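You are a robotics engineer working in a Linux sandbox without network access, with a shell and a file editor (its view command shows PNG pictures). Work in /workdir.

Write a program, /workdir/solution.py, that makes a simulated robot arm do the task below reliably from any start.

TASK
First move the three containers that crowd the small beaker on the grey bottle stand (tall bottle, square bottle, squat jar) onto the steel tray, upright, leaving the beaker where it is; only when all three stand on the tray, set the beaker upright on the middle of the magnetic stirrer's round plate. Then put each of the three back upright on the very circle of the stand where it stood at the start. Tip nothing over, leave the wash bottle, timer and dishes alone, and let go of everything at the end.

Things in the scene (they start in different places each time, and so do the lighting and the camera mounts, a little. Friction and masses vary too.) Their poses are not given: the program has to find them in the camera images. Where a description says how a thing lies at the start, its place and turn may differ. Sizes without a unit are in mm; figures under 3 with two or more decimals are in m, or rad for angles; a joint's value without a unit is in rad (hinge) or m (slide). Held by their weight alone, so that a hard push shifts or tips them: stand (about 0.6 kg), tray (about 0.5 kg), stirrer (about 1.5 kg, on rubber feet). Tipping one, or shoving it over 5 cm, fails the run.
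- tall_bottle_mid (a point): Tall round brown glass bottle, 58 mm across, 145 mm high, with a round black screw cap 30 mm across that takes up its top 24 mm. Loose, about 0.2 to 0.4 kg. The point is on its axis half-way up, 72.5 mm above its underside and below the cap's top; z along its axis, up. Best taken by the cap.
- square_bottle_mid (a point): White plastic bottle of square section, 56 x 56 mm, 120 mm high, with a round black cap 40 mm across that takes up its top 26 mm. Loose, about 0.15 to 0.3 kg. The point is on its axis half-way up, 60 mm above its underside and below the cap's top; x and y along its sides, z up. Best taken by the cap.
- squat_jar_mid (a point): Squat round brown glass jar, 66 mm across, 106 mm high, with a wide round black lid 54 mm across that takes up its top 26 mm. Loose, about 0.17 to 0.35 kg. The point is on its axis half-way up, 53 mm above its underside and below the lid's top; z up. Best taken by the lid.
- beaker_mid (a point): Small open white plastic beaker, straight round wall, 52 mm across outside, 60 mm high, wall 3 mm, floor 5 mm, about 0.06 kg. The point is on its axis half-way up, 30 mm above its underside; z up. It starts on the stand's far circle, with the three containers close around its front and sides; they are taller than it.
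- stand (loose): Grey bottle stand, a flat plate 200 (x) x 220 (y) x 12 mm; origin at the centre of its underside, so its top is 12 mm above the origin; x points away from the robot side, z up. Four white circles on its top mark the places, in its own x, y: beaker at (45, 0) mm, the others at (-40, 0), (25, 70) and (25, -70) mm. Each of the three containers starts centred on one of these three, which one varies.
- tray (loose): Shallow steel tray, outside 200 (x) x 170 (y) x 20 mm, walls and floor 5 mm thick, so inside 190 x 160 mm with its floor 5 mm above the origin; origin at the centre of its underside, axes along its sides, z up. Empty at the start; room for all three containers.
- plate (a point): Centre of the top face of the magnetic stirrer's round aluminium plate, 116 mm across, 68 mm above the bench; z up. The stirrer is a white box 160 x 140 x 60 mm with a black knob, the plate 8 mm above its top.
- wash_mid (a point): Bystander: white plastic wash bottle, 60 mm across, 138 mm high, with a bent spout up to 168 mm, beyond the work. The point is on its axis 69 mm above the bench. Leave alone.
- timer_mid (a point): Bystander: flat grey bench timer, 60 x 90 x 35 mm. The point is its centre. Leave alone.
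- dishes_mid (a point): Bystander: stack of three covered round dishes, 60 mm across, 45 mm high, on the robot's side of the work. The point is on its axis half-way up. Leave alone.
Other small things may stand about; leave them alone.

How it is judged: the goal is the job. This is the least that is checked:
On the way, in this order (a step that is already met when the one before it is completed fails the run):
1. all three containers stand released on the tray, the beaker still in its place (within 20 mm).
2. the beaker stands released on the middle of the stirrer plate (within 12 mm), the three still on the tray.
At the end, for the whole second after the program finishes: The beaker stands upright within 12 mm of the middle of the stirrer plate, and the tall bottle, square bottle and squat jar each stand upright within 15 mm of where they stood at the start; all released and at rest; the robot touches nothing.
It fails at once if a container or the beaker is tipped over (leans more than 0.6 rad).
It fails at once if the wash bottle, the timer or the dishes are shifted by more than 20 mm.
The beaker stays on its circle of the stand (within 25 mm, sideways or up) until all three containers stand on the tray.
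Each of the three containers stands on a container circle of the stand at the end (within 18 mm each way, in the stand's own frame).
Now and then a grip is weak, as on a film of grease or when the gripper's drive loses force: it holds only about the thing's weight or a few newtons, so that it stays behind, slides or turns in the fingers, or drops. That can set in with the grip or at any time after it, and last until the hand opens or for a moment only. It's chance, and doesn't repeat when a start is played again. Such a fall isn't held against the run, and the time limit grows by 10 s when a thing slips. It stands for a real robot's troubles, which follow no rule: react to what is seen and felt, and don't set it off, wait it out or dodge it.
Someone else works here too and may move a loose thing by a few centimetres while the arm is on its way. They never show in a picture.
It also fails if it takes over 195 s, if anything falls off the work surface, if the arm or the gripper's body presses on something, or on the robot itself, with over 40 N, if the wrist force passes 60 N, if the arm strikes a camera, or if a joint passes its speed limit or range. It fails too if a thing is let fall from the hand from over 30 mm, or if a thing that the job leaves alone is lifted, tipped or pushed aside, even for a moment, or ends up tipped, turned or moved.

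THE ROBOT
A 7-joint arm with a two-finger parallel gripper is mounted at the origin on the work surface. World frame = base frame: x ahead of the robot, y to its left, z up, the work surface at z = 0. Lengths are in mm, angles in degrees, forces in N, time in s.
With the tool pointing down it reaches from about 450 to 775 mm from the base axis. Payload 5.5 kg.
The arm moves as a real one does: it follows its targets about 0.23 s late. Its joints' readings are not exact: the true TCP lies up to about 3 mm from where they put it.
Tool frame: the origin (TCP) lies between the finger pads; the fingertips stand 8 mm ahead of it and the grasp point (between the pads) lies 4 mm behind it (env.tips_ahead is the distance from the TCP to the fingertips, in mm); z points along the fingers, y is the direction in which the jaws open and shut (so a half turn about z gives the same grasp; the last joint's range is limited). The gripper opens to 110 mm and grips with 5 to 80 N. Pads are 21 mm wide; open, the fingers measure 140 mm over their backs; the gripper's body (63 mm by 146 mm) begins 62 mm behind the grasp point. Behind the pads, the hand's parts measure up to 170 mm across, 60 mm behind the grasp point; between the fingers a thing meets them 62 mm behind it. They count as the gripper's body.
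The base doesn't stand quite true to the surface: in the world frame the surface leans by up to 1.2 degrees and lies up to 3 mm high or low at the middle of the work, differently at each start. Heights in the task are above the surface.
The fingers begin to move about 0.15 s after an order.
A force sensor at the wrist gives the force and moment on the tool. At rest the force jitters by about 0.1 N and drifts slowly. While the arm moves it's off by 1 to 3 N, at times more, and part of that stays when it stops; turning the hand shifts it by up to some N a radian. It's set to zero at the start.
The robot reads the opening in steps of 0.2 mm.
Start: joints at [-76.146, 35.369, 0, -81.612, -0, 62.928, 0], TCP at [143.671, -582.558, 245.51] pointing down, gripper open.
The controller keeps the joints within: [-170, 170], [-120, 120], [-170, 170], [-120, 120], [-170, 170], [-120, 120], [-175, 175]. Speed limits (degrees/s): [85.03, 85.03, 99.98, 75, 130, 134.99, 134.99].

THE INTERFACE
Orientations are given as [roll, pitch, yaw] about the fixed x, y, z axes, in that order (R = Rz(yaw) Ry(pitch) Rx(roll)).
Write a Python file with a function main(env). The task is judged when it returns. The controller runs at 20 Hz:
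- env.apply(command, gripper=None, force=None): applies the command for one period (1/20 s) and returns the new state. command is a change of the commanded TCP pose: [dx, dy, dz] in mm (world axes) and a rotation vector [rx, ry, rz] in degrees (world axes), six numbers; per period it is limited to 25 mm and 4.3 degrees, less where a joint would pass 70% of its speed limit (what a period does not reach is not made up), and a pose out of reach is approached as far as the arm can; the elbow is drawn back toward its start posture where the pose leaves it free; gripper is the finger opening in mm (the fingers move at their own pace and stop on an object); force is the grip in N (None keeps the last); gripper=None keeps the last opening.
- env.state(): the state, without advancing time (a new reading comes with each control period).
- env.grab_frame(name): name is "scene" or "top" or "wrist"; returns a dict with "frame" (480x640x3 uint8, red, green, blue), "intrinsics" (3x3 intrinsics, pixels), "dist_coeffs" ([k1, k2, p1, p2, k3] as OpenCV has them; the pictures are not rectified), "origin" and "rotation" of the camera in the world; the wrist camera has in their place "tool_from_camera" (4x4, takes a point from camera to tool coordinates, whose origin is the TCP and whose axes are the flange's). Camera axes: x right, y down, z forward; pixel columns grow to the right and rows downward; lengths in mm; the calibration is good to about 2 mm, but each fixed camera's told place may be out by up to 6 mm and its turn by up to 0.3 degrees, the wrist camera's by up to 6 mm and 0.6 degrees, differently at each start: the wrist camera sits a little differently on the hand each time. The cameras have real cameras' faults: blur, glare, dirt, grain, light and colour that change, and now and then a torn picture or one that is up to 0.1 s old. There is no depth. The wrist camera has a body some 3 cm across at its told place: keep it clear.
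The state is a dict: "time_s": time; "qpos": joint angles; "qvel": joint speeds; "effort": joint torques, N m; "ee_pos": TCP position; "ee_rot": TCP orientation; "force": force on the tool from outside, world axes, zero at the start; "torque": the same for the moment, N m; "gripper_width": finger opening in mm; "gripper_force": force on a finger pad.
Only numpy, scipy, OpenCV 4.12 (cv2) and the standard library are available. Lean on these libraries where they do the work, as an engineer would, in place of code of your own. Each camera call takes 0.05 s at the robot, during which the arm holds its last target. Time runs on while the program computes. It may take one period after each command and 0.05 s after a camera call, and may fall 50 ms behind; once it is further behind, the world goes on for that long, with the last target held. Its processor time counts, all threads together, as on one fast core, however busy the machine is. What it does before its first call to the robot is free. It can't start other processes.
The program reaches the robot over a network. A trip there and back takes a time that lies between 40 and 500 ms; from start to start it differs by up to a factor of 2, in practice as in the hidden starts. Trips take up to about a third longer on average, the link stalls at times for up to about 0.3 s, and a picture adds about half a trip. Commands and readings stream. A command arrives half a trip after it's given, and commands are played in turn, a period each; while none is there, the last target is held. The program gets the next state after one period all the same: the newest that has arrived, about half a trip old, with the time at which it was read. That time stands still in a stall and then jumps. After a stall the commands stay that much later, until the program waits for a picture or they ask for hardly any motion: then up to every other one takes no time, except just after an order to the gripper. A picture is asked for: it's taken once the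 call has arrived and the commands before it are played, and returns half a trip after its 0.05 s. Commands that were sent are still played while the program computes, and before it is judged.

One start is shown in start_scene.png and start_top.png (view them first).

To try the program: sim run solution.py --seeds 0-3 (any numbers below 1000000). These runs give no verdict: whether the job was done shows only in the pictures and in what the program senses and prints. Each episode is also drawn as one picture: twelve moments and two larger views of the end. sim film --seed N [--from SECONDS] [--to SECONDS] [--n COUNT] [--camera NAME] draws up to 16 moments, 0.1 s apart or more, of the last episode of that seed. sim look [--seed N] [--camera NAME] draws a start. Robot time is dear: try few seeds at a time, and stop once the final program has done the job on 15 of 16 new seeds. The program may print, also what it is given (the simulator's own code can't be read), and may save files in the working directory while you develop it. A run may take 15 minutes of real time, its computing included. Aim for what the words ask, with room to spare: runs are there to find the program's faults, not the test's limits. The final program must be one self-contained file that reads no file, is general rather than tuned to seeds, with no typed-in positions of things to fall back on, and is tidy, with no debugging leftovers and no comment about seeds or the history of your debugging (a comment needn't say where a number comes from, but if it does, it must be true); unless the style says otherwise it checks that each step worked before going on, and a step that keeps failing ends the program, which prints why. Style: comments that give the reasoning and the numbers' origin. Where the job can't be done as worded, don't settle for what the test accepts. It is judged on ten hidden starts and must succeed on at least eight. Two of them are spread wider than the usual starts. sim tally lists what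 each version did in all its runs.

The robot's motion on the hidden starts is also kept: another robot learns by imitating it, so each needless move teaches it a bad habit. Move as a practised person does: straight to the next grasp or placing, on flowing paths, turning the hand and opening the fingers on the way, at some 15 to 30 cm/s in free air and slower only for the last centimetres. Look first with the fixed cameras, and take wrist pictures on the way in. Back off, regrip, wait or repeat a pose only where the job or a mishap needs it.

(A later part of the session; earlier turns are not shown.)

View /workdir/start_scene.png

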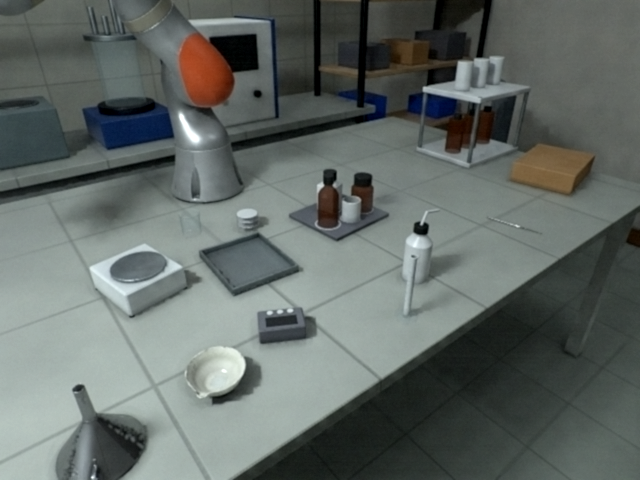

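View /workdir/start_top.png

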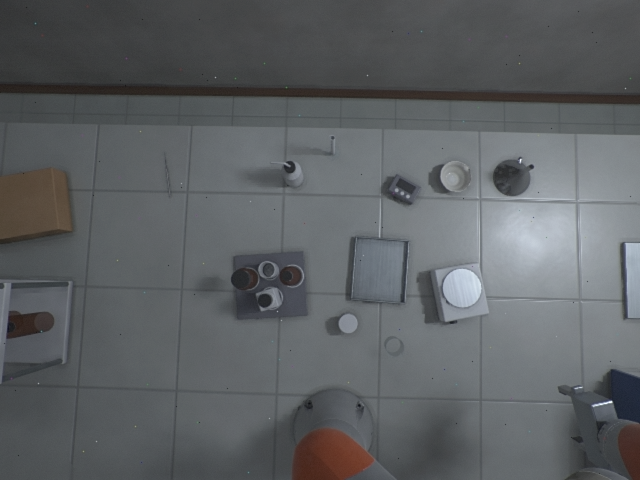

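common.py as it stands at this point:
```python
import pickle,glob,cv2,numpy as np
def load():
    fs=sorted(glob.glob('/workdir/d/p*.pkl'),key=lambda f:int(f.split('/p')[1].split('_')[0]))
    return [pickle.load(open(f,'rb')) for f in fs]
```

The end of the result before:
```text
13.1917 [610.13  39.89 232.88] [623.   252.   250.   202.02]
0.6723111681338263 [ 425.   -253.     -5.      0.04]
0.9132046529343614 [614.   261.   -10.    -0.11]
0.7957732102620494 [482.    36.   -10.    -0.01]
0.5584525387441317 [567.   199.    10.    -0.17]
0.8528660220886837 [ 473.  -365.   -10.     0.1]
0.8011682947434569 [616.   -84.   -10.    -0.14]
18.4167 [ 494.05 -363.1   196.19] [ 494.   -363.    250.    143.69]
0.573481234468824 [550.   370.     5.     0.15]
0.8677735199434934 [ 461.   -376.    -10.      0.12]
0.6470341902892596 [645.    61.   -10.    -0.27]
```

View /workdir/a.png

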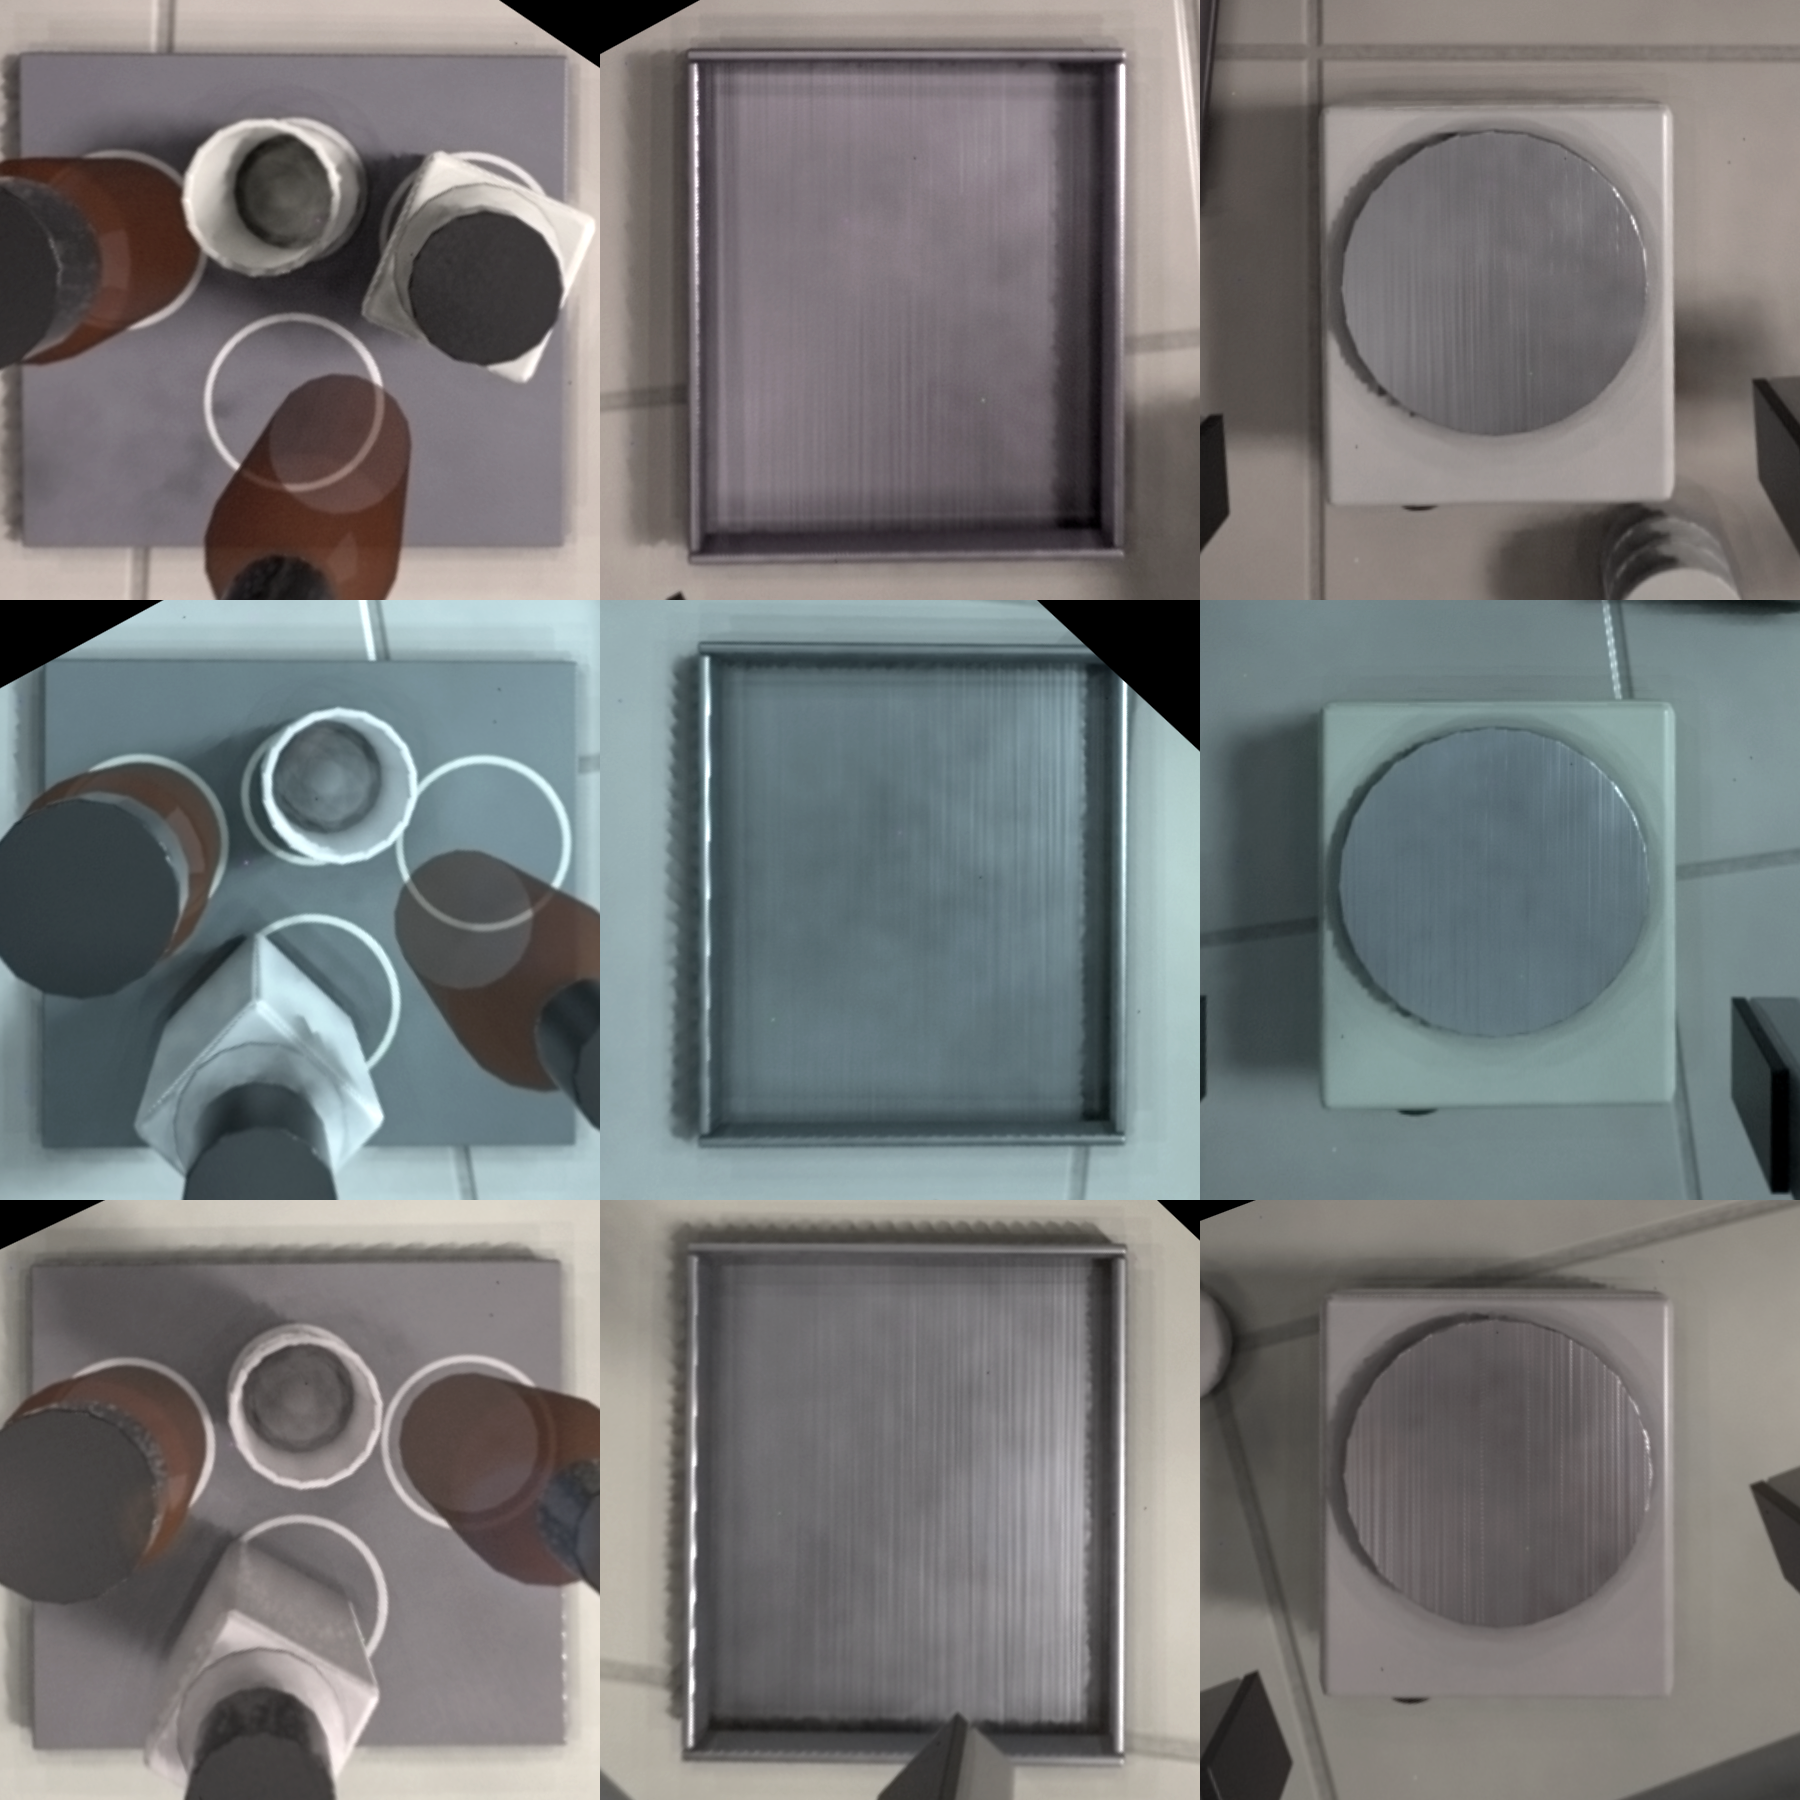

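```bash
cd /workdir; cat > solution.py <<'E'
"""Clear the bottle stand onto the tray, set the beaker on the stirrer, put the containers back.

The fixed cameras find everything roughly. Each grasp and each placing is then aimed with a wrist
picture taken on the way in, so it is measured from the hand itself and follows whatever has been
moved meanwhile. All seeing is done by matching the known outlines to the edges in the pictures:
edges survive the changes of light and colour that thresholds do not.

Units: mm, s, N, and radians. A pose is (x, y, z, rotation vector); a hand pose is (x, y, z, yaw),
for the hand always points straight down. Sizes come from the task text unless a comment says not.
"""
import itertools
from collections import Counter, namedtuple

import cv2
import numpy as np
from scipy.optimize import least_squares
from scipy.spatial import ConvexHull
from scipy.spatial.transform import Rotation

# radius: of the circle round the footprint. held: diameter of the part that is gripped, which is
# the top `cap` mm. depth: of the TCP below the top; with the fingertips 8 mm further down, they
# stop 5 mm short of a cap's lower edge and so clear of the shoulder.
Kind = namedtuple("Kind", "radius height held cap depth colour")
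KINDS = {
    "tall bottle": Kind(29, 145, 30, 24, 11, "brown"),
    "square bottle": Kind(40, 120, 40, 26, 13, "white"),
    "squat jar": Kind(33, 106, 54, 26, 13, "brown"),
    "beaker": Kind(26, 60, 52, 60, 15, "white"),
    "wash bottle": Kind(30, 138, 30, 18, 0, "white"),  # its cap's size is read off the pictures
}
CONTAINERS = ["tall bottle", "square bottle", "squat jar"]  # tallest first: none towers by the hand
CIRCLES = np.array([[-40.0, 0], [25, 70], [25, -70]])
BEAKER_CIRCLE = np.array([45.0, 0])
FLOOR = {"stand": 12, "tray": 5, "stirrer": 68, "bench": 0}  # height of the face things stand on
TRAY_INSIDE = np.array([95.0, 80])  # half sizes
# Tray places, with +y pointing away from the stand. They leave 14 mm or more to walls and
# neighbours, or 8 mm where a corner of the square bottle happens to point at a wall.
TRAY_PLACES = {"tall bottle": (6, 37), "square bottle": (-47, -32), "squat jar": (47, -32)}

PERIOD = 0.05
TIME_LIMIT = 185  # give up in good order before the 195 s are over
TRIES = 5  # per thing and destination
TIPS = 8  # fingertips ahead of the TCP
FINGER = 15  # thickness: 140 mm over the backs at 110 mm opening
BODY = 64  # hand's body behind the TCP: 60 mm behind the grasp point, which is 4 mm behind it
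GRIP = 20  # five times the heaviest weight, yet the pads slide before the wrist feels 60 N
FREE_SPEED, UPRIGHT_SPEED = 280, 180  # across; straight up or down beside other things


class Failure(Exception):
    """The job cannot go on."""


class Mishap(Exception):
    """One attempt went wrong; another may work."""


# ---------------------------------------------------------------------------------------- outlines
# An outline is an array with one row per edge point: place (3), tangent (3) and contrast (1).
# Loops run anticlockwise seen from above; contrast is +1 where the inside is the darker side,
# -1 where it is the brighter and 0 where it may be either.

def rotation(pose):
    return cv2.Rodrigues(np.array(pose[3:], float))[0]


def to_world(pose, points):
    return np.asarray(points, float) @ rotation(pose).T + pose[:3]


def to_local(pose, points):
    return (np.asarray(points, float) - pose[:3]) @ rotation(pose)


def flat_pose(x, y, z=0.0, yaw=0.0):
    return np.array([x, y, z, 0, 0, yaw], float)


def ring(radius, z, contrast=0, n=40, centre=(0, 0)):
    angle = np.arange(n) * 2 * np.pi / n
    c, s, one = np.cos(angle), np.sin(angle), np.ones(n)
    return np.c_[centre[0] + radius * c, centre[1] + radius * s, z * one, -s, c, 0 * one,
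                 contrast * one]


def line(a, b, contrast=0, n=8):
    a, b = np.asarray(a, float), np.asarray(b, float)
    points = np.linspace(a, b, n + 2)[1:-1]  # the ends are corners, where edges blur
    return np.c_[points, np.tile([*(b - a) / np.linalg.norm(b - a), contrast], (n, 1))]


def rectangle(size_x, size_y, z, contrast=0, n=24, centre_x=0):
    corners = [(centre_x + i * size_x / 2, j * size_y / 2, z)
               for i, j in ((1, -1), (1, 1), (-1, 1), (-1, -1))]
    return np.vstack([line(corners[k - 1], corners[k], contrast, n) for k in range(4)])


def facing(loop, eye):
    """Where the eye sees the upright wall below a loop from outside."""
    outward = np.c_[loop[:, 4], -loop[:, 3]]
    return np.sum((eye[:2] - loop[:, :2]) * outward, axis=1) > 0


def silhouette(loop, height, eye):
    """A prism's outline follows its top, but its foot where the wall is in sight."""
    out = loop.copy()
    out[facing(loop, eye), 2] -= height
    return out


def support_outline(name, eye):
    """Outline of the stand, tray or stirrer as seen from `eye`, both in the thing's own frame."""
    if name == "stand":
        # The circles are white lines from 33 to 36 mm out, as measured in wrist pictures.
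        marks = [ring(r, 12, contrast, 12, c) for c in CIRCLES for r, contrast in ((33, 1), (36, -1))]
        return np.vstack([silhouette(rectangle(200, 220, 12, 1, 30), 12, eye), *marks])
    if name == "tray":
        return silhouette(rectangle(200, 170, 20, 1, 36), 20, eye)
    # The stirrer's origin is under its plate, which the pictures show 8 mm off the box's middle.
    return np.vstack([ring(58, 68, 0, 96), rectangle(160, 140, 60, 0, 12, centre_x=-8)])


def item_outline(name, eye):
    """Outline of an upright item about its foot. The top, where it is gripped, counts most."""
    kind = KINDS[name]
    if name == "beaker":
        rim = ring(26, 60, -1)
        rim[facing(rim, eye), 6] = 0
        return np.vstack([rim, ring(23, 60)])  # the wall is 3 mm thick
    top = ring(kind.held / 2, kind.height, 1)
    near = facing(top, eye)
    parts = [top, ring(kind.held / 2, kind.height - kind.cap, 1)[near][::2]]
    top[near, 6] = 0  # the cap's top against its own side
    if name != "square bottle":
        side = np.array([-eye[1], eye[0], 0]) / np.linalg.norm(eye[:2]) * kind.radius
        parts += [line(s * side + [0, 0, 5], s * side + [0, 0, 0.65 * kind.height], 0, 6)
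                  for s in (1, -1)]
    return np.vstack(parts)


def pad_outline(opening):
    """The black pads' edges that the wrist camera sees, in the tool frame. The pads are 21 mm
    wide; their length (26 mm) and thickness (3 mm) were measured in wrist pictures."""
    parts = []
    for s in (1, -1):
        inner, outer = s * opening / 2, s * (opening / 2 + 3)
        corners = [(-10.5, outer, TIPS - 26), (-10.5, outer, TIPS), (-10.5, inner, TIPS),
                   (10.5, inner, TIPS), (10.5, inner, TIPS - 26)]
        parts += [line(a, b, -s, n) for a, b, n in zip(corners, corners[1:], (8, 3, 16, 16))]
    return np.vstack(parts)


def grid(reach, step):
    """Level shifts that fill a disc."""
    line_ = step * np.arange(-int(reach / step), int(reach / step) + 1)
    x, y = (a.ravel() for a in np.meshgrid(line_, line_))
    return np.c_[x, y, 0 * x][np.hypot(x, y) <= reach]


# ---------------------------------------------------------------------------------------- pictures

def sample(image, pixels):
    """Interpolate an image at pixels of shape (..., n, 2); zero outside it."""
    pixels = np.asarray(pixels, np.float32)
    values = cv2.remap(image, pixels.reshape(-1, *pixels.shape[-2:]), None, cv2.INTER_LINEAR)
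    return values.reshape(pixels.shape[:-1] + image.shape[2:])


def edge_field(log_image):
    """Edge direction as (cos, sin) of twice its angle: length 1 on a clear edge, 0 in grain."""
    gx = cv2.Sobel(log_image, cv2.CV_32F, 1, 0, scale=1 / 8)
    gy = cv2.Sobel(log_image, cv2.CV_32F, 0, 1, scale=1 / 8)
    mean = np.full((1, 3), 1 / 3, np.float32)
    xx, yy, xy = (cv2.transform(a * b, mean) for a, b in ((gx, gx), (gy, gy), (gx, gy)))
    energy = xx + yy
    # Most of a picture is plain bench, so the median energy measures the grain.
    energy += max(0.015 ** 2, 6 * float(np.median(energy[::8, ::8])))
    return cv2.GaussianBlur(cv2.merge([(xx - yy) / energy, 2 * xy / energy]), (0, 0), 0.8)


class View:
    """One rectified picture and the place it was taken from."""

    def __init__(self, shot, axes, origin):
        self.K, self.axes, self.origin = shot["intrinsics"], axes, np.asarray(origin, float)
        rectified = cv2.undistort(shot["frame"], self.K, shot["dist_coeffs"])
        smooth = cv2.GaussianBlur(rectified.astype(np.float32), (0, 0), 0.9)
        # The logarithm of the ratio to the bench's colour takes out exposure and tint;
        # the offset keeps the grain in black parts from being blown up.
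        bench = np.median(smooth[::8, ::8], axis=(0, 1)) + 1
        self.log = cv2.log(cv2.transform(smooth, np.c_[np.diag(1 / bench), [0.15] * 3] / 1.15))
        self.field = edge_field(self.log)
        self.clear = np.zeros(smooth.shape[:2], np.uint8)  # 1 where the scene can be seen
        self.clear[8:-8, 8:-8] = 1

    def project(self, points):
        c = (points - self.origin) @ self.axes
        return c[..., :2] / np.maximum(c[..., 2:], 1) * self.K.diagonal()[:2] + self.K[:2, 2]

    def edges(self, outline, pose):
        """World places of an outline's points and their outward normals in the picture."""
        points = to_world(pose, outline[:, :3])
        along = self.project(to_world(pose, outline[:, :3] + outline[:, 3:6])) - self.project(points)
        along /= np.linalg.norm(along, axis=1, keepdims=True) + 1e-9
        return points, np.c_[-along[:, 1], along[:, 0]]

    def without(self, solids):
        """The mask `clear` less what convex solids (sets of world points) cover."""
        mask = self.clear.copy()
        for points in solids:
            hull = cv2.convexHull(np.clip(self.project(points), -4e3, 4e3).astype(np.int32))
            cv2.fillConvexPoly(mask, hull, 0)
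            cv2.polylines(mask, [hull], True, 0, 7)
        return mask

    def agreement(self, outline, pose, shifts):
        """For each shift of the pose, the share of the outline that lies along edges."""
        points, n = self.edges(outline, pose)
        field = sample(self.field, self.project(points + shifts[:, None]))
        wanted = np.c_[n[:, 0] ** 2 - n[:, 1] ** 2, 2 * n[:, 0] * n[:, 1]].astype(np.float32)
        return field.reshape(len(shifts), -1) @ wanted.ravel() / len(points)

    def search(self, outline, pose, reach, step, turns=(0,), lifts=(0,)):
        """Best (score, pose) on a grid round a pose."""
        shifts = grid(reach, step)
        found = []
        for turn, lift in itertools.product(turns, lifts):
            start = pose + flat_pose(0, 0, lift, turn)
            scores = self.agreement(outline, start, shifts)
            found.append((scores.max(), start + flat_pose(*shifts[scores.argmax()])))
        return max(found, key=lambda f: f[0])

    def fit(self, outline, pose, prior, spread, windows, mask=None):
        """Draw a pose onto the nearest edges, looked for within each of `windows` pixels in turn.

        `prior` and `spread` say what is known beforehand; a spread of 0 holds that part fixed.
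        Returns the pose and the share of the points in sight that ended within 1.2 px of an edge.
        """
        mask = self.clear if mask is None else mask
        spread = np.asarray(spread, float)
        free = spread > 0
        pose = pose.copy()
        for window in windows:
            points, normals = self.edges(outline, pose)
            pixels = self.project(points)
            seen = sample(mask, pixels) > 0
            if seen.sum() < 0.25 * len(outline):
                return pose, 0.0
            model, pixels, normals = outline[seen], pixels[seen], normals[seen]
            steps = np.arange(-window - 0.5, window + 0.6, 0.25)
            profile = sample(self.log, pixels[:, None] + steps[:, None] * normals[:, None])
            slope, steps = profile[:, 4:] - profile[:, :-4], steps[2:-2]  # change over one pixel
            strength = np.sqrt(np.mean(slope ** 2, axis=2))
            strength[slope.mean(axis=2) * model[:, 6:] < 0] = 0
            peaks = np.zeros_like(strength)
            inner = strength[:, 1:-1]
            peaks[:, 1:-1] = inner * ((inner >= strength[:, :-2]) & (inner > strength[:, 2:]))
            best = np.argmax(peaks * np.exp(-0.5 * (steps / window) ** 2), axis=1)
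            weight = np.minimum(peaks[np.arange(len(best)), best] / 0.04, 1)
            targets = pixels + steps[best, None] * normals

            def errors(values):
                pose[free] = values
                return np.sum((self.project(to_world(pose, model[:, :3])) - targets) * normals, 1)

            def residuals(values, scale=0.3 * window):
                # The arctangent caps the pull of points that caught the wrong edge.
                return np.r_[weight * scale * np.arctan(errors(values) / scale),
                             (values - prior[free]) / spread[free]]

            left = errors(least_squares(residuals, pose[free], x_scale=spread[free], method="lm",
                                        ftol=1e-3).x)
        return pose, float(np.mean((np.abs(left) < 1.2) & (weight > 0.3)))

    def item_scores(self, name, pose, shifts):
        """How much the picture looks like the item standing at each shift of `pose`."""
        kind = KINDS[name]
        eye = to_local(pose, self.origin)
        score = self.agreement(item_outline(name, eye), pose, shifts)

        def colours(points):
            log = sample(self.log, self.project(to_world(pose, points) + shifts[:, None]))
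            brown = np.clip((log[..., 0] - log[..., 1:].mean(axis=-1)) / 0.25, 0, 1)
            return log.mean(axis=-1), brown

        if name == "beaker":
            light, _ = colours(ring(24.5, 60, n=16)[:, :3])
            return score + 0.4 * np.clip(1 + light / 0.6, 0, 1).mean(axis=1)
        light, brown = colours(ring(0.35 * kind.held, kind.height, n=12)[:, :3])
        score += 0.4 * (np.clip(-light / 0.6, 0, 1) - brown).mean(axis=1)
        shoulder = ring(25, 0.65 * kind.height, n=16)
        light, brown = colours(shoulder[facing(shoulder, eye) | (np.hypot(*eye[:2]) < 50), :3])
        if kind.colour == "brown":
            return score + 0.3 * brown.mean(axis=1)
        return score + 0.3 * (np.clip(1 + light / 0.6, 0, 1) - brown).mean(axis=1)

    def candidates(self, outline, yaws, count):
        """The best (score, pose) matches of a flat outline anywhere the arm can work."""
        step = 3.0  # about one pixel of the top camera
        x, y = np.meshgrid(np.arange(200, 1000, step), np.arange(-780, 780, step), indexing="ij")
        plan = np.stack([x, y, np.full_like(x, outline[:, 2].mean())], axis=-1)
        field = edge_field(sample(self.log, self.project(plan)))
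        half = int(np.linalg.norm(outline[:, :2], axis=1).max() / step) + 2
        maps = []
        for yaw in yaws:
            pose = flat_pose(0, 0, 0, yaw)
            i, j = (np.round(to_world(pose, outline[:, :3])[:, :2] / step).astype(int) + half).T
            tx, ty, _ = to_world(pose, outline[:, 3:6]).T
            template = np.zeros((2 * half + 1, 2 * half + 1, 2), np.float32)
            template[i, j] = np.c_[tx ** 2 - ty ** 2, -2 * tx * ty] / len(outline)
            maps.append(cv2.matchTemplate(field, template, cv2.TM_CCORR))
        score, which = np.max(maps, axis=0), np.argmax(maps, axis=0)
        found = []
        for _ in range(count):
            i, j = np.unravel_index(score.argmax(), score.shape)
            middle = plan[i + half, j + half]
            found.append((score[i, j], flat_pose(middle[0], middle[1], 0, yaws[which[i, j]])))
            cv2.circle(score, (int(j), int(i)), 15, -1.0, -1)
        return found


def from_rpy(degrees):
    return Rotation.from_euler("xyz", degrees, degrees=True).as_matrix()


def fixed_view(shot):
    return View(shot, from_rpy(shot["rotation"]), shot["origin"])


def calibrate_wrist(shot, opening):
    """True (axes, origin) of the wrist camera in the tool frame, or None if the picture is bad.

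    The pads are always in the picture at a known place. Fitting them takes out the mount's error
    of up to 6 mm and 0.6 degrees right where it matters, between the fingers.
    """
    told = shot["tool_from_camera"]
    view = View(shot, told[:3, :3], np.zeros(3))
    outline = pad_outline(opening)
    outline[:, :3] -= told[:3, 3]
    _, pose = view.search(outline, np.zeros(6), 9, 0.5, lifts=np.arange(-7, 8))
    pose, share = view.fit(outline, pose, np.zeros(6), [4] * 3 + [0.005] * 3, (4, 2.5, 2))
    if share < 0.6:
        return None
    return rotation(pose).T @ told[:3, :3], told[:3, 3] + to_local(pose, np.zeros(3))


# ------------------------------------------------------------------------------------------- world

class World:
    """What is known of the scene. Items are kept in the frame of the support they stand on,
    so they follow it when it is moved or measured anew."""

    def __init__(self):
        self.supports = {}  # name: pose
        self.measured = set()  # supports whose height the wrist camera has measured
        self.items = {}  # name: (support, xy); a held item is not listed
        self.homes = {}  # container: xy on the stand to which it goes back
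        self.wash = None  # xy of the wash bottle

    # -- from the fixed cameras

    def survey(self, top, scene):
        """Find everything roughly; False if the pictures do not show it."""
        yaws = np.radians(np.arange(-45, 46, 3))
        templates = {
            "stand": np.vstack([rectangle(200, 220, 12, n=30)]
                               + [ring(35, 12, n=16, centre=c) for c in CIRCLES]),
            "tray": np.vstack([rectangle(200, 170, 20), rectangle(190, 160, 20)]),
            "stirrer": support_outline("stirrer", None),
        }
        options = []
        for outline in templates.values():
            options.append([])
            for score, pose in top.candidates(outline, yaws, 5):
                # At the scene camera's slant, the bench's lean and the mounts' errors add up
                # to as much as 40 mm, so it finds each thing for itself.
                second, seen = scene.search(outline, pose, 45, 3)
                options[-1].append((score + second, pose, seen))
        # The stand and the tray look much alike, but no two things can share a place.
        apart = [c for c in itertools.product(*options)
                 if all(np.linalg.norm(a[1][:2] - b[1][:2]) > 150
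                        for a, b in itertools.combinations(c, 2))]
        best = max(apart, key=lambda c: sum(option[0] for option in c), default=None)
        if best is None or min(option[0] for option in best) < 0.65:
            return False
        self.supports = {name: option[1] for name, option in zip(templates, best)}
        self.items["beaker"] = ("stand", BEAKER_CIRCLE)
        self.identify([(top, best[0][1]), (scene, best[0][2])])
        self.find_wash_bottle(top, scene)
        return True

    def identify(self, views):
        """Tell which container stands at which circle, from (view, stand pose) pairs."""
        shifts = grid(45, 2.5)  # wide: a container does not always start centred on its circle
        best = {}
        for name, (k, circle) in itertools.product(CONTAINERS, enumerate(CIRCLES)):
            scores = sum(view.item_scores(name, self.foot("stand", circle, pose),
                                          shifts @ rotation(pose).T) for view, pose in views)
            best[name, k] = scores.max(), circle + shifts[scores.argmax(), :2]
        order = max(itertools.permutations(range(3)),
                    key=lambda ks: sum(best[pair][0] for pair in zip(CONTAINERS, ks)))
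        for name, k in zip(CONTAINERS, order):
            self.items[name] = ("stand", best[name, k][1])
        return dict(zip(CONTAINERS, CIRCLES[list(order)]))

    def find_wash_bottle(self, top, scene):
        """It is the one bystander that is tall and near enough to be in the hand's way."""
        near, far = grid(6, 2), grid(30, 3)
        found = [(top.item_scores("wash bottle", pose, near).max()
                  + scene.item_scores("wash bottle", pose, far).max(), pose[:2])
                 for _, pose in top.candidates(ring(15, 138, n=24), [0], 15)
                 if np.linalg.norm(pose[:2] - self.supports["stand"][:2]) > 130]
        self.wash = max(found, key=lambda f: f[0], default=(0, None))[1]

    # -- from the wrist camera

    def see_support(self, view, name):
        """Measure a support anew, following a move of up to 55 mm; False if it is not seen."""
        old = self.supports[name]
        known = name in self.measured
        prior = old.copy()
        if not known:
            prior[2] = self.bench_height(old[:2])
        outline = support_outline(name, to_local(prior, view.origin))
        # If it is still in its place, the outline fits straight away and no search is needed.
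        for search in (False, True) if known else (True,):
            pose = prior
            if search:
                _, pose = view.search(outline[::3], prior, 55, 3, np.radians(np.arange(-15, 16, 3)))
                _, pose = view.search(outline[::2], pose, 4, 1.3, np.radians([-1.5, 0, 1.5]),
                                      (0,) if known else (-10, -5, 0, 5, 10))
                outline = support_outline(name, to_local(pose, view.origin))
            mask = view.without(self.solid(item, pose if support == name else None)
                                for item, (support, _) in self.items.items())
            spread = [50, 50, 1, 0.004, 0.004, 0.5] if known else [50, 50, 8, 0.01, 0.01, 0.5]
            pose, share = view.fit(outline, pose, prior, spread, (5, 3, 2), mask)
            if share > (0.5 if search else 0.7):
                self.supports[name] = pose
                self.measured.add(name)
                return True
        return False

    def see_item(self, view, name, reach=50):
        """Measure an item anew near its last place; False if it does not stand there."""
        support, xy = self.items[name]
        for radius in (8, reach):
            foot = self.foot(support, xy)
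            shifts = grid(radius, 1.5) @ rotation(foot).T
            scores = view.item_scores(name, foot, shifts)
            foot[:3] += shifts[scores.argmax()]
            if scores.max() > 0.7:
                outline = item_outline(name, to_local(foot, view.origin))
                foot, share = view.fit(outline, foot, foot, [20, 20, 0, 0, 0, 0], (4, 2.5))
                if share > 0.5:
                    self.items[name] = (support, to_local(self.supports[support], foot[:3])[:2])
                    return True
        return False

    def find_fallen(self, view, name, near):
        """Look for an item that left the hand near a place, on whatever lies below."""
        self.supports["bench"] = flat_pose(*near, self.bench_height(near))
        found = []
        for support in self.supports:
            foot = self.foot(support, to_local(self.supports[support], [*near, 0])[:2])
            shifts = grid(130, 2.5) @ rotation(foot).T
            shifts = shifts[self.under(foot[:3] + shifts) == support]
            if len(shifts):
                scores = view.item_scores(name, foot, shifts)
                place = to_local(self.supports[support], foot[:3] + shifts[scores.argmax()])
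                found.append((scores.max(), support, place[:2]))
        self.items[name] = max(found, key=lambda f: f[0])[1:]
        return self.see_item(view, name, 10)

    # -- geometry

    def bench_height(self, xy):
        """Best guess from the heights measured so far: a plane that lies within 3 mm of zero at
        the middle of the work and leans by up to 1.2 degrees (the spreads of the priors)."""
        middle = np.mean([self.supports[n][:2] for n in ("stand", "tray", "stirrer")], axis=0)
        poses = [self.supports[n] for n in self.measured]
        rows = [[1, *(p[:2] - middle)] for p in poses] + list(np.diag([1 / 2, 1 / 0.01, 1 / 0.01]))
        plane = np.linalg.lstsq(rows, [p[2] for p in poses] + [0, 0, 0], rcond=None)[0]
        return plane @ [1, *(xy - middle)]

    def under(self, points):
        """Name of the support below each world point."""
        names = np.full(len(points), "bench", object)
        for name, half in (("stand", (100, 110)), ("tray", (100, 85)), ("stirrer", (58, 58))):
            names[np.all(np.abs(to_local(self.supports[name], points)[:, :2]) < half, axis=1)] = name
        return names

    def foot(self, support, xy, pose=None):
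        """Pose of the foot of an item standing at `xy` on a support."""
        pose = self.supports[support] if pose is None else pose
        return np.r_[to_world(pose, [*xy, FLOOR[support]]), pose[3:]]

    def grasp_point(self, name, support, xy):
        kind = KINDS[name]
        return to_world(self.foot(support, xy), [0, 0, kind.height - kind.depth])

    def solid(self, name, support_pose=None):
        return to_world(self.foot(*self.items[name], support_pose), item_solid(name))

    def obstacles(self, skip=None):
        """Upright cylinders (x, y, radius, top) round the things the hand must keep off."""
        found = []
        for name, place in self.items.items():
            if name != skip:
                kind, (x, y, z) = KINDS[name], self.foot(*place)[:3]
                found += [(x, y, kind.radius, z + kind.height - (name != "beaker") * kind.cap),
                          (x, y, kind.held / 2, z + kind.height)]
        for x, y in itertools.product((-48, 32), (-35, 35)):  # four cover the stirrer's box
            found.append((*to_world(self.supports["stirrer"], [x, y, 0])[:2], 54,
                          self.supports["stirrer"][2] + 68))
        if self.wash is not None:
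            # The spout reaches some 60 mm out in the pictures, and may point any way.
            found.append((*self.wash, 65, self.bench_height(self.wash) + 168))
        return np.array(found)

    def tray_place(self, name):
        """The container's planned place, or the nearest with room if that one is crowded."""
        tray = self.supports["tray"]
        away = -np.sign(to_local(tray, self.supports["stand"][:3])[1]) or 1
        planned = np.array(TRAY_PLACES[name]) * [1, away]
        places = planned + grid(130, 2)[:, :2]
        gaps = [np.min(TRAY_INSIDE - np.abs(places), axis=1) + 6]  # a wall is the lesser danger
        gaps += [np.linalg.norm(places - xy, axis=1) - KINDS[other].radius
                 for other, (support, xy) in self.items.items() if support == "tray"]
        room = np.minimum(np.min(gaps, axis=0) - KINDS[name].radius, 14)
        return places[np.argmax(room - 0.02 * np.linalg.norm(places - planned, axis=1))]

    def note_home(self, name, circle):
        """Fix where a container goes back to: on its circle (18 mm each way) and where it stood
        (15 mm). These are one spot unless it started off-centre; then it takes the spot that
        meets both with the most to spare, and the circle's middle if no spot meets both."""
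        start = self.items[name][1]
        places = start + grid(20, 0.25)[:, :2]
        spare = np.minimum(15 - np.linalg.norm(places - start, axis=1),
                           18 - np.abs(places - circle).max(axis=1))
        self.homes[name] = places[spare.argmax()] if spare.max() > -2 else circle  # 2: sight's error
        if np.linalg.norm(start - circle) > 8:
            print(f"The {name} starts {np.linalg.norm(start - circle):.0f} mm off its circle and "
                  f"goes back {np.linalg.norm(self.homes[name] - circle):.0f} mm off it.")

    def is_placed(self, name, support):
        """Whether an item was last seen where it belongs on that support, with room to spare."""
        where, xy = self.items[name]
        if where != support:
            return False
        if support == "tray":
            return bool(np.all(np.abs(xy) < TRAY_INSIDE - min(KINDS[name].radius, 33)))
        return np.linalg.norm(xy - self.goal(name, support)) < 7

    def goal(self, name, support):
        if support == "tray":
            return self.tray_place(name)
        return self.homes[name] if support == "stand" else np.zeros(2)


def item_solid(name):
    """Points round an item, about its foot."""
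    kind = KINDS[name]
    levels = ((kind.radius, 0), (kind.radius, kind.height - kind.cap), (kind.held / 2, kind.height))
    return np.vstack([ring(radius, z, n=12)[:, :3] for radius, z in levels])


# ------------------------------------------------------------------------------------------ motion

def joint_angles(path):
    """Joints 1, 2, 4, 6 and 7 along a path of hand poses. The links are those of a KUKA iiwa 14
    (shoulder 360 high, arms 420 and 400); with 275.5 from wrist to TCP they give the start pose."""
    bearing = np.arctan2(path[:, 1], path[:, 0])
    out, up = np.hypot(path[:, 0], path[:, 1]), path[:, 2] + 275.5 - 360
    elbow = np.arccos(np.clip((out ** 2 + up ** 2 - 420 ** 2 - 400 ** 2) / (2 * 420 * 400), -1, 1))
    shoulder = np.arctan2(out, up) - np.arctan2(400 * np.sin(elbow), 420 + 400 * np.cos(elbow))
    return np.c_[bearing, shoulder, -elbow, np.pi - shoulder - elbow, np.pi + bearing - path[:, 3]]


def timed(start, legs):
    """Hand poses, one per period, along straight legs (pose, speed), with corners rounded."""
    # The controller clips at 70 % of the joints' speed limits; stay under that.
    limits = 0.6 * np.radians([85, 85, 75, 135, 135])
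    poses, times = [start[None]], [[0.0]]
    for end, speed in legs:
        leg = np.linspace(poses[-1][-1], end, 9)
        steps = np.maximum(np.linalg.norm(np.diff(leg[:, :3], axis=0), axis=1) / speed,
                           np.max(np.abs(np.diff(joint_angles(leg), axis=0)) / limits, axis=1))
        poses.append(leg[1:])
        times.append(times[-1][-1] + np.cumsum(steps + 1e-6))
    poses, times = np.vstack(poses), np.concatenate(times)
    # A sliding mean over half a second eases the start, the stop and each corner.
    kernel = np.hanning(11)[1:-1]
    ticks = PERIOD * np.arange(2 - len(kernel), np.ceil(times[-1] / PERIOD) + len(kernel))
    return np.array([np.convolve(np.interp(ticks, times, column), kernel / kernel.sum(), "valid")
                     for column in poses.T]).T


def route(start, end, parts, obstacles, floor):
    """Legs from one hand pose to another: direct in plan, and a taut string over what is between.

    `parts` are upright cylinders (radius, depth below the TCP) round the hand and its load.
    Staying low keeps the way short, and a fall too, should the grip give way.
    """
    path = np.linspace(start, end, 41)
    # Bend round the base where the straight line would leave the arm's reach.
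    out = np.hypot(path[:, 0], path[:, 1])
    path[:, :2] *= np.maximum(1, min(450, out[0], out[-1]) / out)[:, None]
    way = np.r_[0, np.cumsum(np.linalg.norm(np.diff(path[:, :2], axis=0), axis=1) + 1e-3)]
    need = np.full(len(path), floor + max(depth for _, depth in parts))
    for (x, y, size, top), (radius, depth) in itertools.product(obstacles, parts):
        gap = np.hypot(path[:, 0] - x, path[:, 1] - y) - size - radius
        # Keep 25 mm off, except from a close neighbour at either end while drawing away from it.
        keep = np.clip(np.minimum(gap[0] + 0.3 * way, gap[-1] + 0.3 * (way[-1] - way)) - 1, 0, 25)
        close = np.convolve(gap < keep, np.ones(3), "same") > 0
        need[close] = np.maximum(need[close], top + depth + 30)  # rounding cuts some 15 of the 30
    need[0], need[-1] = max(need[0], start[2]), max(need[-1], end[2])
    corners = ConvexHull(np.vstack([np.c_[way, need], [[0, -1e3], [way[-1], -1e3]]])).vertices
    corners = np.sort(corners[corners < len(path)])
    path[:, 2] = np.interp(way, way[corners], need[corners])
    return ([(path[0], UPRIGHT_SPEED)] + [(pose, FREE_SPEED) for pose in path[1:]]
            + [(end, UPRIGHT_SPEED)])


def hand_clearance(point, yaws, opening, obstacles):
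    """Least level gap between the hand at a grasp and the obstacles, for each yaw."""
    # Boxes (x, y, half sizes, underside above the TCP): fingers, body, wrist camera. The camera
    # is at its told place, 3 cm across, plus 6 mm of error all round.
    boxes = [(0, 0, 12, opening / 2 + FINGER, -TIPS), (0, 0, 32, 85, BODY), (-74, -17, 21, 21, 108)]
    gaps = [np.full(len(yaws), np.inf)]
    for (ox, oy, size, top), (x, y, half_x, half_y, low) in itertools.product(obstacles, boxes):
        if top + 8 > point[2] + low:
            dx, dy = ox - point[0], oy - point[1]
            # Pointing down, the tool's y axis is its x axis turned clockwise.
            tx, ty = dx * np.cos(yaws) + dy * np.sin(yaws), dx * np.sin(yaws) - dy * np.cos(yaws)
            gaps.append(np.hypot(np.maximum(np.abs(tx - x) - half_x, 0),
                                 np.maximum(np.abs(ty - y) - half_y, 0)) - size)
    return np.min(gaps, axis=0)


class Arm:
    """Streams hand poses to the robot and keeps the last commanded one in `pose`."""

    def __init__(self, env):
        self.env = env
        self.state = env.state()
        self.pose = np.r_[self.state["ee_pos"], np.radians(self.state["ee_rot"][2] % 360)]
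        self.opening = None
        self.mount = None  # (axes, origin) of the wrist camera in the tool frame

    @property
    def width(self):
        return self.state["gripper_width"]

    def step(self, pose=None, opening=None):
        change = np.zeros(4) if pose is None else pose - self.pose
        self.pose = self.pose + change
        self.state = self.env.apply([*change[:3], 0, 0, np.degrees(change[3])], gripper=opening,
                                    force=None if opening is None else GRIP)

    def follow(self, legs, stop=lambda: False, opening=None):
        """Move along the legs; False if `stop` cut the move short. The fingers go to `opening`
        half way, when they are clear of what they held and not yet at the next thing."""
        path = timed(self.pose, legs)
        for k, pose in enumerate(path):
            change = pose - self.pose
            self.step(pose, opening if k == len(path) // 2 else None)
            if stop():
                for share in (0.6, 0.25):  # brake without a jolt
                    self.step(self.pose + share * change)
                return False
        return True

    def wait(self, done, seconds):
        """Hold still until `done`; False if that takes longer than `seconds`."""
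        for _ in range(round(seconds / PERIOD)):
            if done():
                return True
            self.step()
        return done()

    def look(self, held=None):
        """A wrist picture, with the hand and what it holds masked out."""
        # The arm trails its commands and a picture may be 0.1 s old: let it all but stop.
        for _ in range(3):
            self.step()
        shot = self.env.grab_frame("wrist")
        self.state = self.env.state()
        tool, tcp = from_rpy(self.state["ee_rot"]), self.state["ee_pos"]
        view = View(shot, tool @ self.mount[0], tcp + tool @ self.mount[1])
        solids = [np.array(list(itertools.product(
            (-12, 12), (s * self.width / 2, s * (self.width / 2 + FINGER)), (TIPS, -BODY))))
            @ tool.T + tcp for s in (1, -1)]
        if held:
            solids.append(item_solid(held) + tcp - [0, 0, KINDS[held].height - KINDS[held].depth])
        view.clear = view.without(solids)
        view.clear[390:] = 0  # the hand's body shows in the rows below
        view.field[view.clear == 0] = 0
        return view


# --------------------------------------------------------------------------------------------- job

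class Job:
    def __init__(self, env):
        self.env, self.arm, self.world = env, Arm(env), World()
        self.tries = Counter()

    def run(self):
        self.prepare()
        self.move_all(CONTAINERS, "tray")
        self.move_all(["beaker"], "stirrer")
        # Last in, first out: no container then has to be lifted over another on the tray.
        self.move_all(CONTAINERS[::-1], "stand")

    def prepare(self):
        for _ in range(TRIES):
            self.arm.mount = calibrate_wrist(self.env.grab_frame("wrist"), self.arm.width)
            if self.arm.mount:
                break
        else:
            raise Failure("the wrist camera does not show the finger pads")
        for _ in range(TRIES):
            if self.world.survey(*(fixed_view(self.env.grab_frame(n)) for n in ("top", "scene"))):
                return
        raise Failure("the fixed cameras do not show the stand, the tray and the stirrer")

    def move_all(self, names, support):
        """Bring the items to the support, going on until all were last seen in their places."""
        while todo := [name for name in names if not self.world.is_placed(name, support)]:
            name = todo[0]
            self.tries[name, support] += 1
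            if self.tries[name, support] > TRIES or self.arm.state["time_s"] > TIME_LIMIT:
                raise Failure(f"out of tries or time bringing the {name} to the {support}")
            try:
                self.pick(name, support)
                self.place(name, support, last=todo == ["tall bottle"] and support == "stand")
            except Mishap as mishap:
                print(f"{self.arm.state['time_s']:.1f} s: {mishap}")

    def travel(self, end, held=None, opening=None, stop=lambda: False):
        arm, world = self.arm, self.world
        if np.hypot(*end[:2]) > 800:
            raise Failure("the place to go to is out of reach")
        parts = [(max(arm.width, opening or 0) / 2 + FINGER + 2, TIPS), (95, -BODY)]
        if held:
            parts.append((KINDS[held].radius, KINDS[held].height - KINDS[held].depth))
        # Of the small things not looked for, the dishes (45 mm) are the highest within the work.
        floor = max(world.bench_height(p[:2]) for p in (arm.pose, end)) + 45 + 22
        return arm.follow(route(arm.pose, end, parts, world.obstacles(), floor), stop, opening)

    def choose_yaw(self, name, destination, opening):
        """The least turn of the hand that leaves it room both at the grasp and at the placing.
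        The load is then never turned, so the square bottle fits back in as it stood."""
        world = self.world
        places = [world.items[name]]
        if destination != "stand" or name in world.homes:
            places.append((destination, world.goal(name, destination)))
        yaws = self.arm.pose[3] + np.radians(np.arange(-180, 181, 3))
        cost = np.abs(np.degrees(yaws - self.arm.pose[3]))
        for place in places:
            point = world.grasp_point(name, *place)
            gaps = hand_clearance(point, yaws, opening, world.obstacles(skip=name))
            last_joint = np.degrees(np.abs(np.pi + np.arctan2(point[1], point[0]) - yaws))
            cost += 10 * np.maximum(15 - gaps, 0) + 1e4 * (last_joint > 155)
        return yaws[cost.argmin()]

    def inspect(self, support, name=None, held=None):
        """Measure a support and what stands on it; `name` must be among what is seen."""
        world = self.world
        for _ in range(3):  # a picture may be torn
            view = self.arm.look(held)
            if support != "bench" and not world.see_support(view, support):
                continue
            circles = {} if world.homes else world.identify([(view, world.supports["stand"])])
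            seen = [item for item, (where, _) in list(world.items.items())
                    if where == support and world.see_item(view, item, 50 if item == name else 8)]
            if all(item in seen for item in circles) and (name is None or name in seen):
                for item, circle in circles.items():
                    world.note_home(item, circle)
                return True
        return False

    def pick(self, name, destination):
        arm, world, kind = self.arm, self.world, KINDS[name]
        opening = kind.held + 22  # 11 mm to spare at each pad
        # Look from 45 mm over the top; the first time from higher up, to take in the whole stand.
        above = kind.depth + TIPS + (45 if world.homes else 85)
        hover = world.grasp_point(name, *world.items[name]) + [0, 0, above]
        self.travel(np.r_[hover, self.choose_yaw(name, destination, opening)], opening=opening)
        if not self.inspect(world.items[name][0], name):
            raise Failure(f"the {name} is not to be seen standing where it was")
        grasp = np.r_[world.grasp_point(name, *world.items[name]),
                      self.choose_yaw(name, destination, opening)]
        # Come into line while still above everything near, then go straight down.
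        lined_up = grasp + [0, 0, kind.depth + TIPS + 25, 0]
        if np.linalg.norm(grasp[:2] - arm.pose[:2]) > 20:
            lined_up[2] = arm.pose[2]
        rest = arm.state["force"][2]
        if not arm.follow([(lined_up, UPRIGHT_SPEED), (grasp + [0, 0, 20, 0], 140), (grasp, 80)],
                          stop=lambda: arm.state["force"][2] - rest > 10):
            raise Mishap(f"the hand met something on the way down to the {name}")
        arm.step(opening=0)
        widths = []

        def closed():
            widths.append(arm.width)
            return arm.width < opening - 8 and np.ptp(widths[-3:]) < 0.5 and len(widths) > 2

        if not arm.wait(closed, 2.5) or abs(arm.width - kind.held) > 4:
            width = arm.width
            self.release(opening)
            raise Mishap(f"the fingers closed to {width:.0f} mm on the {name}")

    def place(self, name, support, last):
        arm, world, kind = self.arm, self.world, KINDS[name]
        del world.items[name]
        lost_at = []

        def lost():
            if arm.width < kind.held - 5 and not lost_at:
                lost_at.append(arm.state["ee_pos"][:2])
            return bool(lost_at)

        for _ in range(TRIES):
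            # Look as late as can be: with the foot 40 mm up, just clear of the tray's rim.
            hover = world.grasp_point(name, support, world.goal(name, support)) + [0, 0, 40]
            if self.travel(np.r_[hover, arm.pose[3]], held=name, stop=lost):
                seen = self.inspect(support, held=name)
            if lost():
                break
            if not seen:
                raise Failure(f"the {support} is not to be seen")
            goal = world.goal(name, support)
            landed = self.set_down(name, support, goal, lost)
            if lost():
                break
            xy = to_local(world.supports[support], arm.state["ee_pos"])[:2]
            if landed and np.linalg.norm(xy - goal) < 5:
                self.release(kind.held + 16)
                world.items[name] = (support, xy)
                if last:
                    self.withdraw(name, support)
                return
            print(f"{arm.state['time_s']:.1f} s: the {name} did not come down where it should")
        else:
            raise Failure(f"the {name} cannot be set down on the {support}")
        self.recover(name, lost_at[0])
        raise Mishap(f"the {name} slipped from the hand")

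    def set_down(self, name, support, xy, lost):
        """Lower the held item until it is felt to stand, and check that the support stayed put."""
        arm, world = self.arm, self.world
        down = np.r_[world.grasp_point(name, support, xy), arm.pose[3]]
        rest = arm.state["force"][2]

        def pressed(force):
            return arm.state["force"][2] - rest > force

        # The feeling comes too late to stop a fast move, so aim just 1 mm into the surface.
        arm.follow([(down + [0, 0, 30, 0], 120), (down + [0, 0, 10, 0], 100),
                    (down - [0, 0, 1, 0], 40)], stop=lambda: pressed(8) or lost())
        self.inspect(support, held=name)
        # Not there yet: creep on at 8 mm/s, slowly enough for the link's delay.
        while not pressed(2.5) and not lost() and arm.pose[2] > down[2] - 14:
            arm.step(arm.pose - [0, 0, 0.4, 0])
        return pressed(2.5)

    def release(self, opening):
        arm = self.arm
        enough = min(arm.width + 5, opening - 1)
        arm.step(opening=opening)
        if not arm.wait(lambda: arm.width > enough, 3):
            raise Failure("the fingers do not open")

    def withdraw(self, name, support):
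        """Lift the hand clear at the end and see that everything stands where it should."""
        kind = KINDS[name]
        self.arm.follow([(self.arm.pose + [0, 0, kind.depth + TIPS + 60, 0], UPRIGHT_SPEED)])
        if not self.inspect(support, name):
            raise Failure(f"the {name} is not to be seen standing on the {support}")

    def recover(self, name, near):
        """Go back over the place where an item left the hand and find it."""
        arm, world, kind = self.arm, self.world, KINDS[name]
        # High enough to clear it even if it came down on the stirrer.
        height = max(arm.pose[2], world.bench_height(near) + 68 + kind.height + 30)
        arm.follow([(np.r_[arm.pose[:2], height, arm.pose[3]], UPRIGHT_SPEED),
                    (np.r_[near, height, arm.pose[3]], FREE_SPEED)], opening=kind.held + 40)
        if not any(world.find_fallen(arm.look(), name, near) for _ in range(3)):
            raise Failure(f"the {name} slipped from the hand and is not to be seen standing")


def main(env):
    cv2.setNumThreads(1)  # all threads' time counts, so more of them only add overhead
    try:
        Job(env).run()
        print("Done.")
    except Failure as failure:
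        print(f"Stopped: {failure}.")
E
cat > t5.py <<'E'
from common import *
import solution as S, time
from solution import *
np.set_printoptions(precision=1,suppress=True,linewidth=200)
cv2.setNumThreads(1)
D=load()
ofit=View.fit
last=[]
def fit(self,*a,**k):
    r=ofit(self,*a,**k); last[:]=r; return r
View.fit=fit
P=[]
for i,d in enumerate(D):
    r=[]
    for k in range(3):
        t0=time.time();m=calibrate_wrist(d['wrist'][k],d['s']['gripper_width']); r.append(np.r_[last[0][:3],np.degrees(last[0][3:]),last[1]*10])
    print(i,*r,round(time.time()-t0,2));P.append(r[0])
print(np.mean(P,0),np.std(P,0))
ims=[]
for i,d in enumerate(D):
  for k in range(3):
    t0=time.time();w=World();top,scene=fixed_view(d['top'][k]),fixed_view(d['scene'][k])
    ok=w.survey(top,scene)
    print(i,ok,*[np.r_[p[:2],np.degrees(p[5])] for p in w.supports.values()],*[w.items[n][1] for n in CONTAINERS],w.wash,round(time.time()-t0,2))
    if k: continue
    im=d['top'][0];im=cv2.undistort(im['frame'],im['intrinsics'],im['dist_coeffs'])[:,:,::-1].copy();im=cv2.resize(im,None,fx=2,fy=2)
    def dr(p,c):
        for u in top.project(p)*2+.5: im[int(round(u[1])),int(round(u[0]))]=c
    for n,p in w.supports.items(): dr(to_world(p,support_outline(n,to_local(p,top.origin))[:,:3]),(0,0,255))
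    for n,c in zip(CONTAINERS,[(0,255,0),(255,0,0),(0,255,255)]): dr(to_world(w.foot(*w.items[n]),ring(KINDS[n].held/2,KINDS[n].height)[:,:3]),c)
    dr(ring(15,138,centre=w.wash)[:,:3],(255,0,255))
    ims.append(im[290:700,260:1060])
cv2.imwrite('a.png',np.vstack([np.hstack(ims[i:i+2]) for i in range(0,8,2)]))
cv2.imwrite('b.png',np.vstack([np.hstack(ims[i:i+2]) for i in range(8,16,2)]))
E
OMP_NUM_THREADS=1 python3 t5.py
```

```text
0 [ 2.7 -0.9 -1.7 -0.2  0.1 -0.3  9.1] [ 2.7 -0.9 -1.6 -0.2  0.1 -0.3  9.1] [ 2.7 -0.9 -1.6 -0.2  0.1 -0.2  9.1] 0.08
1 [ 2.   4.9 -0.6 -0.1  0.  -0.1  8.4] [ 2.   4.8 -0.7 -0.1  0.  -0.1  8.4] [ 2.   4.8 -0.7 -0.1  0.  -0.   8.1] 0.09
2 [-1.3  0.9  4.9 -0.1 -0.  -0.1  8.7] [-1.3  0.9  4.9 -0.1 -0.  -0.2  8.7] [-1.3  0.9  4.9 -0.1  0.  -0.2  9. ] 0.09
3 [-4.5 -0.5  2.8  0.1 -0.   0.2  8.1] [-4.6 -0.6  2.7  0.1 -0.   0.2  7.6] [-4.5 -0.5  2.8  0.1 -0.   0.2  8. ] 0.09
4 [-0.8  0.8 -2.3 -0.1  0.1 -0.   9. ] [-0.8  0.7 -2.4 -0.1  0.  -0.   9. ] [-0.8  0.8 -2.4 -0.1  0.1 -0.   9. ] 0.09
5 [4.1 0.3 1.2 0.2 0.1 0.3 9.4] [4.1 0.3 1.2 0.3 0.1 0.3 9.5] [4.1 0.3 1.2 0.3 0.1 0.3 9.2] 0.09
6 [ 1.4  3.  -0.6  0.2  0.   0.3 10. ] [ 1.4  3.  -0.6  0.2  0.   0.3 10. ] [ 1.4  3.  -0.7  0.2  0.   0.3  9.9] 0.09
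7 [-0.2 -1.4 -1.1  0.1  0.   0.   9.7] [-0.2 -1.4 -1.2  0.1  0.   0.   9.9] [-0.2 -1.4 -1.1  0.1  0.   0.   9.7] 0.09
8 [-0.   2.5 -0.9 -0.1  0.  -0.1  8.8] [-0.   2.5 -1.  -0.1  0.  -0.1  8.8] [-0.1  2.4 -1.1 -0.1  0.  -0.1  8.6] 0.09
9 [-0.2 -0.9 -4.1 -0.   0.1 -0.1  9. ] [-0.2 -0.8 -4.  -0.   0.1 -0.1  9.1] [-0.2 -0.8 -4.1 -0.   0.1 -0.1  9. ] 0.09
10 [ 3.3  4.7  3.1 -0.1  0.  -0.1  9. ] [ 3.3  4.7  3.2 -0.1  0.  -0.1  9. ] [ 3.3  4.6  3.1 -0.1  0.  -0.1  8.8] 0.08
11 [-2.5  1.1 -3.6 -0.1  0.   0.1  7.8] [-2.6  1.2 -3.6 -0.   0.   0.1  7.3] [-2.5  1.2 -3.6 -0.1  0.   0.1  7.8] 0.09
12 [ 4.6 -0.7  2.4  0.2  0.1  0.2  9.9] [ 4.4 -0.7  2.4  0.2  0.1  0.2  9.2] [ 4.6 -0.7  2.4  0.2  0.1  0.2  9.9] 0.08
13 [-0.2 -2.  -2.2  0.2  0.   0.2  9.2] [-0.2 -1.9 -2.2  0.2  0.   0.2  8.8] [-0.2 -2.  -2.2  0.2  0.   0.2  9.2] 0.09
14 [ 2.2 -0.4 -0.8 -0.   0.   0.   9. ] [ 2.2 -0.5 -0.8 -0.   0.   0.   9.1] [ 2.2 -0.5 -0.8 -0.   0.   0.   9. ] 0.09
15 [-1.4  6.1 -3.4 -0.1  0.1  0.1  8.8] [-1.5  6.1 -3.4 -0.1  0.1  0.1  8.6] [-1.4  6.1 -3.4 -0.1  0.1  0.1  8.5] 0.09
[ 0.6  1.1 -0.4  0.   0.   0.   9. ] [2.4 2.4 2.5 0.1 0.  0.2 0.6]
Traceback (most recent call last):
  File "/workdir/t5.py", line 24, in <module>
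    print(i,ok,*[np.r_[p[:2],np.degrees(p[5])] for p in w.supports.values()],*[w.items[n][1] for n in CONTAINERS],w.wash,round(time.time()-t0,2))
                                                                               ~~~~~~~^^^
KeyError: 'tall bottle'
```

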